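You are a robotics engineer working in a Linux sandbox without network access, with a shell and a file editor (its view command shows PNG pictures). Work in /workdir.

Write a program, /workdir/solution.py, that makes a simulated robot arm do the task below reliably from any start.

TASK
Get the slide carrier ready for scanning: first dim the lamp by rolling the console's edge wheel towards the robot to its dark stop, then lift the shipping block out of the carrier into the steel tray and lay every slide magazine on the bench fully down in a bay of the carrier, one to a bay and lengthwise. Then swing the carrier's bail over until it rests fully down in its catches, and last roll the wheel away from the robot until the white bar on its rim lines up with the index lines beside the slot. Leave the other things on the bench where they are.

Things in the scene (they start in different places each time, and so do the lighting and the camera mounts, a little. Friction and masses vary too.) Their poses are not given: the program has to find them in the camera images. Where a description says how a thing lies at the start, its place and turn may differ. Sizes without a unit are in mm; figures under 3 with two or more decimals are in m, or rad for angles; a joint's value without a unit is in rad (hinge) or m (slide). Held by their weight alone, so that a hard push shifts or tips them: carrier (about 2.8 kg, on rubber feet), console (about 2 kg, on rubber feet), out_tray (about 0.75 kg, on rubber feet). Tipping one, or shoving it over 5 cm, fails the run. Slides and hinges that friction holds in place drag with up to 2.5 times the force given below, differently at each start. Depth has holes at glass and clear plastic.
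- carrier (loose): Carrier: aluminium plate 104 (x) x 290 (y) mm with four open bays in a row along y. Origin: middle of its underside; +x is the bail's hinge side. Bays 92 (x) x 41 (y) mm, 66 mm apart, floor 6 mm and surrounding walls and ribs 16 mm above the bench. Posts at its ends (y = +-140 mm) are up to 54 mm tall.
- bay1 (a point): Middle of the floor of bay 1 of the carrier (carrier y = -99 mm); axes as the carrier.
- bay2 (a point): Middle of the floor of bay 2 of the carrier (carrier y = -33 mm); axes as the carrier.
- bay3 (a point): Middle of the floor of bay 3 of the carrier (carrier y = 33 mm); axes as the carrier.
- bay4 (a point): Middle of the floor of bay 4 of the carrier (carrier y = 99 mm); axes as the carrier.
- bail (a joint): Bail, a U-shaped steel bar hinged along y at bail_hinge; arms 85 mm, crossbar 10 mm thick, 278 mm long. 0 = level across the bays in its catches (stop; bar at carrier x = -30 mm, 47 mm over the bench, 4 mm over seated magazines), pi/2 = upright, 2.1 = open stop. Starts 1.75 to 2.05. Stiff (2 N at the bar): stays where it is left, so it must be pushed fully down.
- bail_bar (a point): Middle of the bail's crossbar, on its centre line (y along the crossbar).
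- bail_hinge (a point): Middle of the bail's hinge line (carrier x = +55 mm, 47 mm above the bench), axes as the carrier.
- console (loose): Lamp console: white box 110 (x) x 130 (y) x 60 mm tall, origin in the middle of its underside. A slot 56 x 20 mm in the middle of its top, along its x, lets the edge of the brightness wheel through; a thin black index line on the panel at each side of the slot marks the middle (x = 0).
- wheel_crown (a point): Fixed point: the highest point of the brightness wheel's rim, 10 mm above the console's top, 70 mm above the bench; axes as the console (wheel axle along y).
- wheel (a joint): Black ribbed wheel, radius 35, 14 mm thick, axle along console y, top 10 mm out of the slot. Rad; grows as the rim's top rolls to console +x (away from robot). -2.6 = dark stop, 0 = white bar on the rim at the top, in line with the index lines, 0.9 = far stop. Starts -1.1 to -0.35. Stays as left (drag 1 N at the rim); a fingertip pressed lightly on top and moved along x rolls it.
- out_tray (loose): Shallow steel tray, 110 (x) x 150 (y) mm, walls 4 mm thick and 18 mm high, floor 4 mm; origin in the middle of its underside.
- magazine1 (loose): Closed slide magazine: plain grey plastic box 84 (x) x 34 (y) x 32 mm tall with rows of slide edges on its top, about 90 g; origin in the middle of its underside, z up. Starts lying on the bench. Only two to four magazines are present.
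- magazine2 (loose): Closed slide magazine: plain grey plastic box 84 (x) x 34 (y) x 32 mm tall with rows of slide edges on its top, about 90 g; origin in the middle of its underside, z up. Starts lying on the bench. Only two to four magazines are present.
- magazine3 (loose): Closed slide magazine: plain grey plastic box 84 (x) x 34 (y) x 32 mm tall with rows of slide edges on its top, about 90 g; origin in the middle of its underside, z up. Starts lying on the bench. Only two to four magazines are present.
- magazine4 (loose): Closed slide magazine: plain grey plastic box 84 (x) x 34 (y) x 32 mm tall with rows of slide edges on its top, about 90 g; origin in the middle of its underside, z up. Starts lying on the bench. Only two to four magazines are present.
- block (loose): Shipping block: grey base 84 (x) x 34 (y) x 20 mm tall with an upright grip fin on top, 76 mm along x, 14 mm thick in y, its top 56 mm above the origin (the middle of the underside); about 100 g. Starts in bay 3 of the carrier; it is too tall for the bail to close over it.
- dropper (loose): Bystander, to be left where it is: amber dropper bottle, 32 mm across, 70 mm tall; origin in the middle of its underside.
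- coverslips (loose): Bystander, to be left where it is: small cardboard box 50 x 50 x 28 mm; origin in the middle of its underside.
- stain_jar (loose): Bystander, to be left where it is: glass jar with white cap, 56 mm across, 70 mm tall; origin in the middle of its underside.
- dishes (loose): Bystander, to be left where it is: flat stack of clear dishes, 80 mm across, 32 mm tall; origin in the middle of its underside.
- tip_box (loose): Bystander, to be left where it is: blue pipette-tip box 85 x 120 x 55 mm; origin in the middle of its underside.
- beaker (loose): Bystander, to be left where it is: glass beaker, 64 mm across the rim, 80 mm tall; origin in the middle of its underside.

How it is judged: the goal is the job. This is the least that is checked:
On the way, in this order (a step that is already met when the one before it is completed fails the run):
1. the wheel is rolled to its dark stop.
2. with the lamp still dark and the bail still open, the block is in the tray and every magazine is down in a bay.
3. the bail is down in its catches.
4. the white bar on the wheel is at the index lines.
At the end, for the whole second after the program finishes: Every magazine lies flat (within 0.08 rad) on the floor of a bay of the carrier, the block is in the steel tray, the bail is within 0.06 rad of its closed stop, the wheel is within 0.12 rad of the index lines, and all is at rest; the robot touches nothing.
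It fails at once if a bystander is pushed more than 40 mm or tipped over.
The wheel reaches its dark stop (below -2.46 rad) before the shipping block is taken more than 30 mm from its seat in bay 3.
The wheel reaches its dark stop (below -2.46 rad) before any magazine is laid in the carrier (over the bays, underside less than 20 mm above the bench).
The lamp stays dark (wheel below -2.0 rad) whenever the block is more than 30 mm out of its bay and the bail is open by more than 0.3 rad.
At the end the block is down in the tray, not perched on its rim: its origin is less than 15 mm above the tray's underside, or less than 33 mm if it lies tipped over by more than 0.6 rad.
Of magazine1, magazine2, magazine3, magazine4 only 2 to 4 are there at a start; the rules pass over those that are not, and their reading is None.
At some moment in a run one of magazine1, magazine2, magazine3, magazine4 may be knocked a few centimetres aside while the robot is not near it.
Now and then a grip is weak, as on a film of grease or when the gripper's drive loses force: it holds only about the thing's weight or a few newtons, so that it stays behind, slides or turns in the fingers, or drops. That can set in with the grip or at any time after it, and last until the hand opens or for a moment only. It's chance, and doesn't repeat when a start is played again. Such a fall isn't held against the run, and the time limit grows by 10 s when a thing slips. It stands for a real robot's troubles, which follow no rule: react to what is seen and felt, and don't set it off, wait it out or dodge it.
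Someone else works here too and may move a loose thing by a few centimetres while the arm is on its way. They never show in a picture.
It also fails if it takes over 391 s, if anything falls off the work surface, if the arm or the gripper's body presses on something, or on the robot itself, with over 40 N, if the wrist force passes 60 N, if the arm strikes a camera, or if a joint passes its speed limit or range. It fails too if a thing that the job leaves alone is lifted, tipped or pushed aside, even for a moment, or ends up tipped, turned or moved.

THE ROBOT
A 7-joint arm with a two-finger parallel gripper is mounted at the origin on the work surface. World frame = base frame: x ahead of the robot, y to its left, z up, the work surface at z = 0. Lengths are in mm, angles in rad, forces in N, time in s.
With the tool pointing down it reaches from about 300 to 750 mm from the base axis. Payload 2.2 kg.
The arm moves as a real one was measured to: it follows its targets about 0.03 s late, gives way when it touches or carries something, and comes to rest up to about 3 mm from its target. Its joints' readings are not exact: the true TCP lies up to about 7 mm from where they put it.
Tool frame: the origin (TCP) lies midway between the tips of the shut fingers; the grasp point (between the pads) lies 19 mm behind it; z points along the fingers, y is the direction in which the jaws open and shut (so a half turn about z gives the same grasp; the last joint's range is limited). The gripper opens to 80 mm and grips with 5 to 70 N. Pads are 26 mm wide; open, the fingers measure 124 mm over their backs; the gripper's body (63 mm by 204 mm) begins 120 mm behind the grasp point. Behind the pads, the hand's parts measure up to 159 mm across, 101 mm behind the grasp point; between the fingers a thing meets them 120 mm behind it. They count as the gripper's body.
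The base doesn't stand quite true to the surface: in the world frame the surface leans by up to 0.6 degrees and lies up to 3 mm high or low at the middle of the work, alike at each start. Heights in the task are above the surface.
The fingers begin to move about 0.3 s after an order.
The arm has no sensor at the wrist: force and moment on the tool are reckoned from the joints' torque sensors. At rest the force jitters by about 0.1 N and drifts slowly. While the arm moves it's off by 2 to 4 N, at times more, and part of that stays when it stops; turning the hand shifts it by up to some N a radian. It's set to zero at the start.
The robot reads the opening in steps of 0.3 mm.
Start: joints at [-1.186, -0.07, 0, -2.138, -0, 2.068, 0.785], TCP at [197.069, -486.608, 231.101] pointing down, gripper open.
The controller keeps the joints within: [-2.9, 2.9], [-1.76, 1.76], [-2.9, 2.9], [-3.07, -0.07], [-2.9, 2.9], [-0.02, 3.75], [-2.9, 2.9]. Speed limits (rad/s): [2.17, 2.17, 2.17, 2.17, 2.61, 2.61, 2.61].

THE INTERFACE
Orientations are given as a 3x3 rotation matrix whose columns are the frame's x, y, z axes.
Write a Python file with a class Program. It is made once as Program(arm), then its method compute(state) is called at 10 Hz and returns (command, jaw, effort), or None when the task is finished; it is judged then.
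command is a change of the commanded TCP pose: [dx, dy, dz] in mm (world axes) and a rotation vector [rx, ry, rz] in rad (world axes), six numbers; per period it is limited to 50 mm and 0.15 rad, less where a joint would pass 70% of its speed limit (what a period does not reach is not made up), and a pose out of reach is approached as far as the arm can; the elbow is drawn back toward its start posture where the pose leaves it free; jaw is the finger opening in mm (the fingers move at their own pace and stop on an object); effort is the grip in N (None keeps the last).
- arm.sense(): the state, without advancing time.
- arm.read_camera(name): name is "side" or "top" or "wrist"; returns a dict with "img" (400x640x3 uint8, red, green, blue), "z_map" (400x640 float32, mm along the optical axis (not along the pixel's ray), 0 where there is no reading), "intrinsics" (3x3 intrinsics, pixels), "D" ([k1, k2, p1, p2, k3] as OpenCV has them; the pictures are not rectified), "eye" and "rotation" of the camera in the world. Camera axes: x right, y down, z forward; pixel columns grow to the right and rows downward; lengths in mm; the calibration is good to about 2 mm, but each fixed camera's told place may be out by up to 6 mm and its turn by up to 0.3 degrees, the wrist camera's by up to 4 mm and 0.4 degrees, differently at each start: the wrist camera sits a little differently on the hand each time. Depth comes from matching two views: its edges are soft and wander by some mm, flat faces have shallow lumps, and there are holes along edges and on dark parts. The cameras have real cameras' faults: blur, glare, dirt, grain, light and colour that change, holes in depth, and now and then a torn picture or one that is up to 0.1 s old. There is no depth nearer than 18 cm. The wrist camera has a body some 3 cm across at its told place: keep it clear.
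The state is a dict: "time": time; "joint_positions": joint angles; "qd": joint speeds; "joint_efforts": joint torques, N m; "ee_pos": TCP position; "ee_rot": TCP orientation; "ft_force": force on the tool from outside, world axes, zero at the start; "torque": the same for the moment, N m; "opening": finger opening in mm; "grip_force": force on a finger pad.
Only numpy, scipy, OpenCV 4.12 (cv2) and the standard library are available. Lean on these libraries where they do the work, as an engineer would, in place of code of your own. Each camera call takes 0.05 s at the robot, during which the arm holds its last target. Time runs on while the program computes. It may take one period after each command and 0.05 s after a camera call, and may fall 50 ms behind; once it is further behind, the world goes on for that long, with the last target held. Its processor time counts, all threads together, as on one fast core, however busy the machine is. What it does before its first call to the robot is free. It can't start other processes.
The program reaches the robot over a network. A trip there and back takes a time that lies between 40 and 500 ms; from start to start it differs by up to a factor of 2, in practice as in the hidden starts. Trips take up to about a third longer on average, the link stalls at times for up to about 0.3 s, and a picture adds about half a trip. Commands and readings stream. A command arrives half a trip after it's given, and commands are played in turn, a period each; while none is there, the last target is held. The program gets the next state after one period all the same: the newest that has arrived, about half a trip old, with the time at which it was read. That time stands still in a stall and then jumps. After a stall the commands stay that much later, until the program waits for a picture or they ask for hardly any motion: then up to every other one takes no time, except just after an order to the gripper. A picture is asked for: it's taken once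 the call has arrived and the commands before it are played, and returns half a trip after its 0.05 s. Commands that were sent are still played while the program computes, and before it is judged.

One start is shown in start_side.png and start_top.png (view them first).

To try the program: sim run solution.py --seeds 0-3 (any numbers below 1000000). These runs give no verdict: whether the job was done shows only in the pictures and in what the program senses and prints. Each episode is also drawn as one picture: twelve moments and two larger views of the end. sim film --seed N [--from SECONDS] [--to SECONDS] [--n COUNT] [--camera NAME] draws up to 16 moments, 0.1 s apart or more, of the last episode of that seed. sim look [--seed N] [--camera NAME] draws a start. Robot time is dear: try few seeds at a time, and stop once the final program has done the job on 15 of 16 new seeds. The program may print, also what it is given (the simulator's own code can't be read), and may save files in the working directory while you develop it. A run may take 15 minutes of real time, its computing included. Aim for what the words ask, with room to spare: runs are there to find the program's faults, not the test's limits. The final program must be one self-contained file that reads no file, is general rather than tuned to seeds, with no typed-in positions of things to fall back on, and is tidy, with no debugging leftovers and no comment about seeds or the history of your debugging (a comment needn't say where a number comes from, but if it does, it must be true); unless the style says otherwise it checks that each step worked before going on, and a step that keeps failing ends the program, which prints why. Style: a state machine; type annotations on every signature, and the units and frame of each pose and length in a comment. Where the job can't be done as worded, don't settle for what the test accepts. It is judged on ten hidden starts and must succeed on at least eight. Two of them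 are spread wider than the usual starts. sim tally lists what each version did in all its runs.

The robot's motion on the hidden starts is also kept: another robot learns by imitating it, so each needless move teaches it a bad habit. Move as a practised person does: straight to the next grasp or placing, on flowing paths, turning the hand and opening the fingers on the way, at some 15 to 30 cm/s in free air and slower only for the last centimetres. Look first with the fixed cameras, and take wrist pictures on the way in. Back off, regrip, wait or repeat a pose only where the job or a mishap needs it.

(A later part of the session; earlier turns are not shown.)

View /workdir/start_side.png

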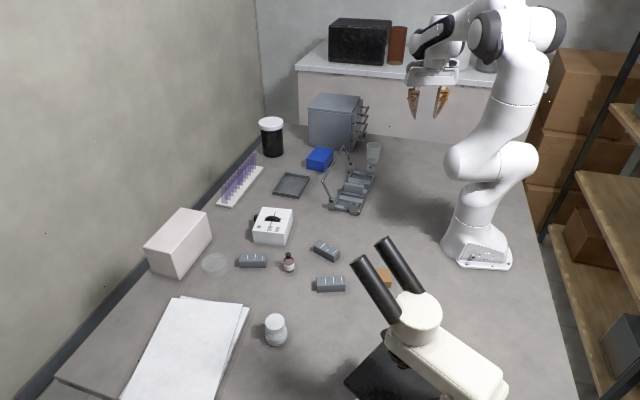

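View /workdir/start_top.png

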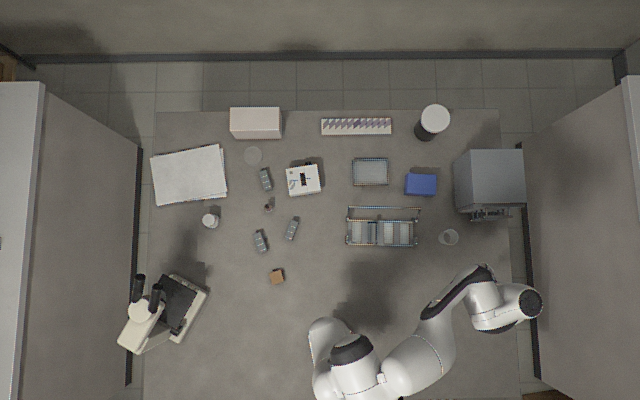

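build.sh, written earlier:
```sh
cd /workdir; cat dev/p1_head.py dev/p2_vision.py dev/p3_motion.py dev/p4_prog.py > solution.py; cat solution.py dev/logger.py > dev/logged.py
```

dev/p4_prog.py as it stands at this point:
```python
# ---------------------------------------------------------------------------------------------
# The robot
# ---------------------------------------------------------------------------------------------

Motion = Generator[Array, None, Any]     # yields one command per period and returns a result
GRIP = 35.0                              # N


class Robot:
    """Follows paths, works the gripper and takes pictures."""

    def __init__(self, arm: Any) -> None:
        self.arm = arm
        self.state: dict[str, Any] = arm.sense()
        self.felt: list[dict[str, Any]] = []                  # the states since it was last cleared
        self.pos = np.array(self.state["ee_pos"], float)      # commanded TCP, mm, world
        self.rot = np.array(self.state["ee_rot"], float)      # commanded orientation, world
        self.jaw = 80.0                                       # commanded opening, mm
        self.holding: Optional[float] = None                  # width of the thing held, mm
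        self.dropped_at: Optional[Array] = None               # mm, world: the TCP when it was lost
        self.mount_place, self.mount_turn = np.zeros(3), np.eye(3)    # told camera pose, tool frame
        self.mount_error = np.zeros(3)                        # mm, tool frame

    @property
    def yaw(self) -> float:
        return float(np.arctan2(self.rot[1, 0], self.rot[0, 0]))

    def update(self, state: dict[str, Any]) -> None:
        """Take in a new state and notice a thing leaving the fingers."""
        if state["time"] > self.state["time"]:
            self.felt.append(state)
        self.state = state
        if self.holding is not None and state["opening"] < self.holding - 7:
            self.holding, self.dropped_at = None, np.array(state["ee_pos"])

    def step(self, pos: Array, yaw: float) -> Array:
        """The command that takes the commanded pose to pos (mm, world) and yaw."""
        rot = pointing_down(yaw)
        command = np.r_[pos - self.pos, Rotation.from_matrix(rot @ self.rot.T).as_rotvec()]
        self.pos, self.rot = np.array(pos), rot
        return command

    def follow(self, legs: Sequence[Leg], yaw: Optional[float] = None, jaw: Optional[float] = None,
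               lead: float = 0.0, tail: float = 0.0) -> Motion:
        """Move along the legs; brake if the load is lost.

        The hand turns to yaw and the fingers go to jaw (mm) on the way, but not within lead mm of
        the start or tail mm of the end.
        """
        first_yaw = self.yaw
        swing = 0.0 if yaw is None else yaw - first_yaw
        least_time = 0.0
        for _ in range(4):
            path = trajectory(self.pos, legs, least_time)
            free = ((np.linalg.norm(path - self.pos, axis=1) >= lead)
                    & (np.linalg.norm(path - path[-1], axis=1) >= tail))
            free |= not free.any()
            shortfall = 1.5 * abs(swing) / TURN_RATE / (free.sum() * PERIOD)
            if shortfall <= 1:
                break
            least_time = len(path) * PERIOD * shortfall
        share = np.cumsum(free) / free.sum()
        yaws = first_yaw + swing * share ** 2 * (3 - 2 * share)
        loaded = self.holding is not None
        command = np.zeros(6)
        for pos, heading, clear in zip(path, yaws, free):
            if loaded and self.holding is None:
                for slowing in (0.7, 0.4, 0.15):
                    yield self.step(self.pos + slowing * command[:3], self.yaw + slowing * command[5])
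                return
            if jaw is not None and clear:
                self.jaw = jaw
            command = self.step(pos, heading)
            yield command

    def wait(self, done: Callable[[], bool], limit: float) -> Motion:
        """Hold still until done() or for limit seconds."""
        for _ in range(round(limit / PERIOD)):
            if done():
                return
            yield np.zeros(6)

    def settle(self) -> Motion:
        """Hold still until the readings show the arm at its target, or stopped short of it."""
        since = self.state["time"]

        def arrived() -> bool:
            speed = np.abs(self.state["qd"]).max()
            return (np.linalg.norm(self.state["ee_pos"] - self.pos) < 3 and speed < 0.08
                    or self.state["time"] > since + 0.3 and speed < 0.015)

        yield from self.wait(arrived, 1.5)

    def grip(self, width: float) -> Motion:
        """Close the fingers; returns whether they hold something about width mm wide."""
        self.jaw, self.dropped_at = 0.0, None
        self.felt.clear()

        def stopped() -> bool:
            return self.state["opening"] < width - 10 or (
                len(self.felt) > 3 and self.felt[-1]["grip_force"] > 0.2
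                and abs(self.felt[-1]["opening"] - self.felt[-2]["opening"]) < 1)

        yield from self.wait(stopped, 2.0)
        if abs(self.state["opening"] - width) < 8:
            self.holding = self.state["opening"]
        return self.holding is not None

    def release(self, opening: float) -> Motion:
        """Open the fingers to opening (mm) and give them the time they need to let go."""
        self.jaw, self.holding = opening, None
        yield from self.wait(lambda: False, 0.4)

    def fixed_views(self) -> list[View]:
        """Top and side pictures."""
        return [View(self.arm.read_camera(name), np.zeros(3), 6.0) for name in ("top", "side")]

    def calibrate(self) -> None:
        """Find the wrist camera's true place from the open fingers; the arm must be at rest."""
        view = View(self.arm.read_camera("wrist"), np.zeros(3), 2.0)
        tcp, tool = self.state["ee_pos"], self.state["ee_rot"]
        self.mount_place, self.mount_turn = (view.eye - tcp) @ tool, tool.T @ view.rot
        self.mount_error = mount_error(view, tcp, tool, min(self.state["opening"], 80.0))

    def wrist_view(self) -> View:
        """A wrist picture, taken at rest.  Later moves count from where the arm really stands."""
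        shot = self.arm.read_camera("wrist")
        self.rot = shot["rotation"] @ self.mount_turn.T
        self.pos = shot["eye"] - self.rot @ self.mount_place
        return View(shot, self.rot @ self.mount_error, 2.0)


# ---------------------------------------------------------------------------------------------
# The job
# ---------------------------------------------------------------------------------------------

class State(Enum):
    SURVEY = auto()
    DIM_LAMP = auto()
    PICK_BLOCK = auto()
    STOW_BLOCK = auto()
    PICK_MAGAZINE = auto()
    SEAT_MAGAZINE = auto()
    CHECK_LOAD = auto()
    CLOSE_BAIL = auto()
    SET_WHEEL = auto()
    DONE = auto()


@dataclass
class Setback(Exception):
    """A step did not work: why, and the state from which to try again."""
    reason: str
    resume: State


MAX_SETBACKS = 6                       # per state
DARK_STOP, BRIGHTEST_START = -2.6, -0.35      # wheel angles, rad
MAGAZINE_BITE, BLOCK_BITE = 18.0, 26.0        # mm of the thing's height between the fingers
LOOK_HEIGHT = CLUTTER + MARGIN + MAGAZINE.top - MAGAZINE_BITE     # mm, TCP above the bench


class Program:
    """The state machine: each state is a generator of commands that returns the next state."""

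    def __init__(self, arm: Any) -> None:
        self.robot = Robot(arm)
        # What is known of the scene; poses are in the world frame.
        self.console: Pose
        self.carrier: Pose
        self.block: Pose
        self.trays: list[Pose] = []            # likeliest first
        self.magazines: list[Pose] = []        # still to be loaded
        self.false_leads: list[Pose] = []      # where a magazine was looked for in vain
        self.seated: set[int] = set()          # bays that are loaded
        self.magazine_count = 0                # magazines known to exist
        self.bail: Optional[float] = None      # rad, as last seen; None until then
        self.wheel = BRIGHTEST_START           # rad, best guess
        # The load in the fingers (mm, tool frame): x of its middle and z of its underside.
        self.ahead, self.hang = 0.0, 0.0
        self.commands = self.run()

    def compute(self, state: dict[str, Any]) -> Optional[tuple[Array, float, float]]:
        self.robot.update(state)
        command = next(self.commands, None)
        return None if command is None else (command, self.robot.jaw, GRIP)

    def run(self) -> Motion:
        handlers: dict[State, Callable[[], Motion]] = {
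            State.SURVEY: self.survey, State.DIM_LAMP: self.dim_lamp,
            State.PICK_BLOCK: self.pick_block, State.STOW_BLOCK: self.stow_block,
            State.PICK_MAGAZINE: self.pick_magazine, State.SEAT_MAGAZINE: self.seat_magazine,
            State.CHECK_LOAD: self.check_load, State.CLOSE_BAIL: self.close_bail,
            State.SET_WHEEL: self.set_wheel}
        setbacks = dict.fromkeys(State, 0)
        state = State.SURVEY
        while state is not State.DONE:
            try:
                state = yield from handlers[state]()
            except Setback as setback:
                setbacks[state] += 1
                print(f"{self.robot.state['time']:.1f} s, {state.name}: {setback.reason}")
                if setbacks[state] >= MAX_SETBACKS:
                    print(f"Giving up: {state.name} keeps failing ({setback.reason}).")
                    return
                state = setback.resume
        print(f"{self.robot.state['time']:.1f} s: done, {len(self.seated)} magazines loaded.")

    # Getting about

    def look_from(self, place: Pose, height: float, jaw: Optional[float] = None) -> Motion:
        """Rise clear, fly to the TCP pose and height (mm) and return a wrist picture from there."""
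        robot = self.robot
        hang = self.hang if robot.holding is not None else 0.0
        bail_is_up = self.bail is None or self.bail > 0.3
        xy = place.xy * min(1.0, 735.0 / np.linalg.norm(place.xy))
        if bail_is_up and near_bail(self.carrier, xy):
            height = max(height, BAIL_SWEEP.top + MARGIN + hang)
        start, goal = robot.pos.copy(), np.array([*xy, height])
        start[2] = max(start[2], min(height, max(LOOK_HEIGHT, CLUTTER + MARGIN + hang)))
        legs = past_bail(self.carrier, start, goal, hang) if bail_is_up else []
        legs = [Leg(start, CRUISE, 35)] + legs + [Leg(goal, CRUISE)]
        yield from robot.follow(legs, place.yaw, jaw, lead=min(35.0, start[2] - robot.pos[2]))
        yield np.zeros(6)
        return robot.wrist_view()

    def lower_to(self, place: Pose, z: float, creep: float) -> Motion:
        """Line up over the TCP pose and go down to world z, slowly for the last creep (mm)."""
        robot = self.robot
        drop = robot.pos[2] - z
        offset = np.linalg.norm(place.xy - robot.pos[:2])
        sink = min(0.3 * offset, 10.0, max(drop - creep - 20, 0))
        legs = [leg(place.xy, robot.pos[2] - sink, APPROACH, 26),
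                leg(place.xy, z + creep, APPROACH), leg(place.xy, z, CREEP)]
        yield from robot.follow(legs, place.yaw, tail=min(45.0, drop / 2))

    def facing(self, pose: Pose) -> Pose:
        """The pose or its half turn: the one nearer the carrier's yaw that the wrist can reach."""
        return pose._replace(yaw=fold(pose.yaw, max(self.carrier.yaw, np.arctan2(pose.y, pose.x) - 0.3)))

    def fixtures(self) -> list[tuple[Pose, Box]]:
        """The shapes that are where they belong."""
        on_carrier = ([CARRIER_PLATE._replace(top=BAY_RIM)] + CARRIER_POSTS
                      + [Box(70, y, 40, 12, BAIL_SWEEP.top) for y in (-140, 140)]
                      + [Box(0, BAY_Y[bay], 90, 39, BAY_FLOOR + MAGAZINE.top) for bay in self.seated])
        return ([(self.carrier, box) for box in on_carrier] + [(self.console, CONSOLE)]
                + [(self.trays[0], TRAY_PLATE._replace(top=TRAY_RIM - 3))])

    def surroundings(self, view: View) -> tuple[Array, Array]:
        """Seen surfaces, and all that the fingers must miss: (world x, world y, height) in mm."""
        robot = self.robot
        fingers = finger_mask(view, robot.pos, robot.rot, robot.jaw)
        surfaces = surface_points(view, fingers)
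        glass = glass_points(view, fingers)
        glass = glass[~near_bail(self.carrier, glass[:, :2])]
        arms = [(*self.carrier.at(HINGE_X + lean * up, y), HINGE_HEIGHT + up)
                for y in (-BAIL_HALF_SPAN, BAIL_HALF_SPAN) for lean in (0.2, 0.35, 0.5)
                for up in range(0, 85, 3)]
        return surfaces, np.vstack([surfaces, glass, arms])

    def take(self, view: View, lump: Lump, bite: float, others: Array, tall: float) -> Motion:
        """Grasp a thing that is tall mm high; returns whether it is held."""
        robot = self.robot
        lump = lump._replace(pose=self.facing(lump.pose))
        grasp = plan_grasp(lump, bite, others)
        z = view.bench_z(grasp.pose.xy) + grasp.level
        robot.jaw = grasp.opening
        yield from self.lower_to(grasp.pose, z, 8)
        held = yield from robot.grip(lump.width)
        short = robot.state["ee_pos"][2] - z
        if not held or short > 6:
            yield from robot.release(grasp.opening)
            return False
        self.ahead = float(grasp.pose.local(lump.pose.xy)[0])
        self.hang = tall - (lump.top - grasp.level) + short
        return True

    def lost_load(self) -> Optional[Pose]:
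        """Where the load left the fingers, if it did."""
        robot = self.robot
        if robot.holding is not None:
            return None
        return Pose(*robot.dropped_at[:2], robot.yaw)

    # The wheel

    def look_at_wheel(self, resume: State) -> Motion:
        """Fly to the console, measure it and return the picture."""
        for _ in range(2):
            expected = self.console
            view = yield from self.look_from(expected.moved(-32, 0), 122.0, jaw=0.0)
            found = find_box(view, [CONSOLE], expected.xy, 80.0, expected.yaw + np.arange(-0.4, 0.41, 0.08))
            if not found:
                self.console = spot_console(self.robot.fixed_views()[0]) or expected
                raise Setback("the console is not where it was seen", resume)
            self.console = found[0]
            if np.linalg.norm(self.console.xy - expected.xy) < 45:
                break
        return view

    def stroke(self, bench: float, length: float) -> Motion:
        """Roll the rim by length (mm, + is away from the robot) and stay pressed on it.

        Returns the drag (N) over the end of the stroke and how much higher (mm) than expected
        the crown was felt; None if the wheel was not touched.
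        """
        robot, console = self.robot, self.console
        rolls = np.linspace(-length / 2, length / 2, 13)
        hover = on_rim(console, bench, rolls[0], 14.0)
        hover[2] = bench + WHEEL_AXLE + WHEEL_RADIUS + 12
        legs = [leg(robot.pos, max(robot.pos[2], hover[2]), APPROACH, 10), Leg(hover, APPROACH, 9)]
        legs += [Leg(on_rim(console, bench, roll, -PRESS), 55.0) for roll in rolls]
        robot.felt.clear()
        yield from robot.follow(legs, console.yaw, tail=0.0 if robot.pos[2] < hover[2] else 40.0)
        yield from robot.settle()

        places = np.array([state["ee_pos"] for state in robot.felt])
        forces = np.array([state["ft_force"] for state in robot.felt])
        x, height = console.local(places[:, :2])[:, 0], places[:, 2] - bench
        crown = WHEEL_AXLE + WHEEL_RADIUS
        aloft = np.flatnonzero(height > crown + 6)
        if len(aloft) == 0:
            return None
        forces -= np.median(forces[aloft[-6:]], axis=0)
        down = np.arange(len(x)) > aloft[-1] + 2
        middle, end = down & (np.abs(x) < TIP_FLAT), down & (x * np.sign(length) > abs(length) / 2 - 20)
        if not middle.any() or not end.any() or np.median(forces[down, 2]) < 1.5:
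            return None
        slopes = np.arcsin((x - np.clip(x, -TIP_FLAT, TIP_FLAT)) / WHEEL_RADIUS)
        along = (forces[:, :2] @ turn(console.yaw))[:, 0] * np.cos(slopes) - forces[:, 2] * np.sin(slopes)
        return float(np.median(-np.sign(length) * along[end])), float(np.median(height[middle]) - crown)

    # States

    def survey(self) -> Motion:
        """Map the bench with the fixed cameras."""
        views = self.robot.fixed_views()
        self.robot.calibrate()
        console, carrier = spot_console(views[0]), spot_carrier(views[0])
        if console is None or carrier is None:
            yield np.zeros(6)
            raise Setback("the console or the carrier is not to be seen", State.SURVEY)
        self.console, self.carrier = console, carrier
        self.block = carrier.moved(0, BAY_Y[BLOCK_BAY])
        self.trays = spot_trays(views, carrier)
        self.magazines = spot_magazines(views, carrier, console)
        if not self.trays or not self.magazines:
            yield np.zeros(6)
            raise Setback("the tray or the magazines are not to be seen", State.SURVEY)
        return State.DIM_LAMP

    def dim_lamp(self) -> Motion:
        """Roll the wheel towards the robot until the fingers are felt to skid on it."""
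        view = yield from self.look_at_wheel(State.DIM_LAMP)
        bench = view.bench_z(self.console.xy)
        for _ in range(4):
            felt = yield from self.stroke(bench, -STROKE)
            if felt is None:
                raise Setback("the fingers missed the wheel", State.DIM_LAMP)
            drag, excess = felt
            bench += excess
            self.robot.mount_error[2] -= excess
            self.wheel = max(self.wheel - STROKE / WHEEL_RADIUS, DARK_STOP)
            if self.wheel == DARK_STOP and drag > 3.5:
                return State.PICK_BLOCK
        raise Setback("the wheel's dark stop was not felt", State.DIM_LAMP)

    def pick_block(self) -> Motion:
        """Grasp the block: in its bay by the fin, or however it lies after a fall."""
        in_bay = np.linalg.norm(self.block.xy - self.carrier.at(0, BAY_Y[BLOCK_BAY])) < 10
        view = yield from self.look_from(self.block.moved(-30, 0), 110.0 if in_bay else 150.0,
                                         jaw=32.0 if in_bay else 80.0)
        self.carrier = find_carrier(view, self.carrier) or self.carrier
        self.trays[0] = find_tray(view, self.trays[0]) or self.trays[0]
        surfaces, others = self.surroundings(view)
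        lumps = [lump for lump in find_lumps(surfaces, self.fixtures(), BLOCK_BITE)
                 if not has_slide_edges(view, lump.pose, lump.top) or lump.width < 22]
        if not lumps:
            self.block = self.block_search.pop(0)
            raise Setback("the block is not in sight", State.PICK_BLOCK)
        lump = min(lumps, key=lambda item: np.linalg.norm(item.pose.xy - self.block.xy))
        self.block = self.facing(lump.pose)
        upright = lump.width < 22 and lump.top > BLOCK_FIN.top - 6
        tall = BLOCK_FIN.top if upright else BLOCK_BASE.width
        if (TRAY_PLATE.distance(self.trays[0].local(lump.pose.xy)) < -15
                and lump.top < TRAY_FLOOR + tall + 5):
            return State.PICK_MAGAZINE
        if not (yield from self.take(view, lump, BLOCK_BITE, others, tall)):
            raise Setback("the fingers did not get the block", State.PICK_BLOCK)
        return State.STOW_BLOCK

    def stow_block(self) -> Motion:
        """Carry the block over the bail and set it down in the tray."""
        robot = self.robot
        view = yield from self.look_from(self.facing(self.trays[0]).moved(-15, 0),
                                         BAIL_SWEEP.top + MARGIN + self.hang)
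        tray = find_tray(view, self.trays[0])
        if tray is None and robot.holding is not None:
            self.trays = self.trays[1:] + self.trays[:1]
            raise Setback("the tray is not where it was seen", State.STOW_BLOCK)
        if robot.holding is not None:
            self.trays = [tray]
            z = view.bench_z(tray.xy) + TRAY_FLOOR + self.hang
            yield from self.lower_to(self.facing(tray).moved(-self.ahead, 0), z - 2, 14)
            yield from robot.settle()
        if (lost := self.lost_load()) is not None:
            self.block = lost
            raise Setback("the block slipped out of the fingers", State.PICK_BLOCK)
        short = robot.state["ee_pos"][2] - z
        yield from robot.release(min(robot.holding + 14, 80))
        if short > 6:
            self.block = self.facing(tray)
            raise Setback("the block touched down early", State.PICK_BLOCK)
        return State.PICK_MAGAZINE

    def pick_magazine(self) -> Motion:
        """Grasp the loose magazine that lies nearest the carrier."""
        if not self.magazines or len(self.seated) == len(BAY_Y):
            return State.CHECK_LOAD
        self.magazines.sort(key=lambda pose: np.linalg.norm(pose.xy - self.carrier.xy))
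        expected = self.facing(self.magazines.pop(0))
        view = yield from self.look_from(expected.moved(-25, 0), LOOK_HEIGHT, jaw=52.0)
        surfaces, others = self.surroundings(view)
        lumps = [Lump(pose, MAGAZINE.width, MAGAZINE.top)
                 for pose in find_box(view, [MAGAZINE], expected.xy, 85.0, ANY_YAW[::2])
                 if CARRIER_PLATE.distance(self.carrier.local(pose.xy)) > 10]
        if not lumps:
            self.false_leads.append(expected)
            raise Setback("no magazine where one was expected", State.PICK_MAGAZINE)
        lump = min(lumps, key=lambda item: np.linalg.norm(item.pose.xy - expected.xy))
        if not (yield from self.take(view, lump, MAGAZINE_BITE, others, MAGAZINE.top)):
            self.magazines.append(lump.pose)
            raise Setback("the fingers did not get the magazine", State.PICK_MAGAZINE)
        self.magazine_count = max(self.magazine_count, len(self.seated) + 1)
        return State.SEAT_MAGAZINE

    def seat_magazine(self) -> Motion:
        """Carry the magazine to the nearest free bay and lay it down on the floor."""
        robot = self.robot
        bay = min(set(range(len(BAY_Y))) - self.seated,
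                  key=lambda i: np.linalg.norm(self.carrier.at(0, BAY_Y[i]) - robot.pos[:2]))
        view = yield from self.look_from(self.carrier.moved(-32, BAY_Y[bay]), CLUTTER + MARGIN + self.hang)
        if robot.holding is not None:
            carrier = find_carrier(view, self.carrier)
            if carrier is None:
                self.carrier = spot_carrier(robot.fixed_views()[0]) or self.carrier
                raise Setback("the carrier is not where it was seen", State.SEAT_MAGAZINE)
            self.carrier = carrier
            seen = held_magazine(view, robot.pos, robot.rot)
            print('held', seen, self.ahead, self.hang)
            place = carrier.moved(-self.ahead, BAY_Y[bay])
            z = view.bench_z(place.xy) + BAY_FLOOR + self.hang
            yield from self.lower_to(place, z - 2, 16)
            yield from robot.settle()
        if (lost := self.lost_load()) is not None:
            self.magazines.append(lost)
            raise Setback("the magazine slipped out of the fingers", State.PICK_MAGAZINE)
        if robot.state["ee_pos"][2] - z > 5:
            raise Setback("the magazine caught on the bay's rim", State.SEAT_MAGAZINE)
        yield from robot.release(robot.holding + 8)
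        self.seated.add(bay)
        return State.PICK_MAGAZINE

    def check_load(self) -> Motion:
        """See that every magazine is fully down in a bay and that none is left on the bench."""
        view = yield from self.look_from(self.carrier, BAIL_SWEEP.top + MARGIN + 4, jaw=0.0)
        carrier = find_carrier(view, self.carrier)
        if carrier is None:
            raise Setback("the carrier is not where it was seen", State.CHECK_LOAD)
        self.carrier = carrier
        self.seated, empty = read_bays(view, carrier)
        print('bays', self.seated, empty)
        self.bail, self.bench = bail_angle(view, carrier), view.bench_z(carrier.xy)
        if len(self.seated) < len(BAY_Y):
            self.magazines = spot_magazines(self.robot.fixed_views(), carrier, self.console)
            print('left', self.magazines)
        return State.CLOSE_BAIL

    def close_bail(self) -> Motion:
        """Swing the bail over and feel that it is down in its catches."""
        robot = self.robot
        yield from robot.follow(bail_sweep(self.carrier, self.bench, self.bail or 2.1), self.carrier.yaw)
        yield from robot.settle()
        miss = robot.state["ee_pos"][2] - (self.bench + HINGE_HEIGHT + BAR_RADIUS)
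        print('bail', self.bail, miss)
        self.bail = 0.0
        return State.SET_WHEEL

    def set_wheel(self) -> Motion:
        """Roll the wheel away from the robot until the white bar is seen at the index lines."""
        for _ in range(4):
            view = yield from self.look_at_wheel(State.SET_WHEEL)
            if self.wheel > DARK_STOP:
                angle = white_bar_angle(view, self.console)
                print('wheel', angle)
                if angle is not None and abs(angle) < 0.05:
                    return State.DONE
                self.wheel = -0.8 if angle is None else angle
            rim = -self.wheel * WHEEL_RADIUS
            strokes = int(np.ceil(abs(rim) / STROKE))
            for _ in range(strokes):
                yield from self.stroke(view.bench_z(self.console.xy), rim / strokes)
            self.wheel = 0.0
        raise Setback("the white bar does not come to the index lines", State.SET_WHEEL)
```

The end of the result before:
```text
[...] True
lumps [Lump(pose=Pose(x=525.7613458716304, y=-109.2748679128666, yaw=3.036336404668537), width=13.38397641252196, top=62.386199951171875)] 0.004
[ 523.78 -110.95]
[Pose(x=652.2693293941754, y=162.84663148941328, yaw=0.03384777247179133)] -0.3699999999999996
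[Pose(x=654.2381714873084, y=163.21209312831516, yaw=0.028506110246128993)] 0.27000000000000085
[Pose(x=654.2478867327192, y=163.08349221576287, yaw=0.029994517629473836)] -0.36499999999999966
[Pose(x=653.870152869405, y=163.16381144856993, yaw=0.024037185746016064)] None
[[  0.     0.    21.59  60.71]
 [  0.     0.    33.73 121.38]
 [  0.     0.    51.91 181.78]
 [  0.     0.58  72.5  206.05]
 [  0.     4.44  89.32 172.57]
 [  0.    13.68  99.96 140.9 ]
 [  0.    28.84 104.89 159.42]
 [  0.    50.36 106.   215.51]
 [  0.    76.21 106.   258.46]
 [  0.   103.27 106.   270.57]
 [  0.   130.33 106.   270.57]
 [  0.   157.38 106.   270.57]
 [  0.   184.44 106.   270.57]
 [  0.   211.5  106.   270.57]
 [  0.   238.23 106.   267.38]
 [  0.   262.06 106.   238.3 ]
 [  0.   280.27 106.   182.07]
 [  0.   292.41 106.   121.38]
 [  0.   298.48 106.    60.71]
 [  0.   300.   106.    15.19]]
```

```bash
cd /workdir; sed -i 's/expected.moved(-32, 0), 122.0/expected.moved(-24, 0), 130.0/' dev/p4_prog.py; sh dev/build.sh; sim run dev/logged.py --seeds 4-4
```

```text
seed 4: ran (82.43 s, 0.34 s of it while the program computed)
  peaks (forces smoothed over 0.04 s; joint_speed as a share of its limit): {'wrist_N': 10.9, 'joint_speed': 0.48}
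  printed:
    LOG 0
     stroke -52.0 [ 0.9 -0.3]
     stroke -52.0 [ 4.9 -0.3]
    held (0.4325332757193092, 15.503476028650756) -2.999999999999983 14.054051725147804
    held (0.50815019292499, 15.448027139846458) -3.000000000000057 14.031248852677706
    held (0.6004225647434848, 15.865630945102291) -2.9999999999999725 13.699384879193804
    held (0.007828205594632709, 14.46270536147011) -2.999999999999995 13.554722849350705
    bays {0, 1, 2, 3} set()
    bail 1.9065802458548773 -3.178931285355894
     stroke 45.5 [ 1.9 -2.6]
     stroke 45.5 [ 2.8 -2.4]
    wheel -0.06499999999999939
     stroke 2.3 [ 1.2 -0.8]
    wheel 0.020000000000000684
    80.7 s: done, 4 magazines loaded.
seed 4 drawn, picture: /workdir/pics/film_15_4.png
1 run
```

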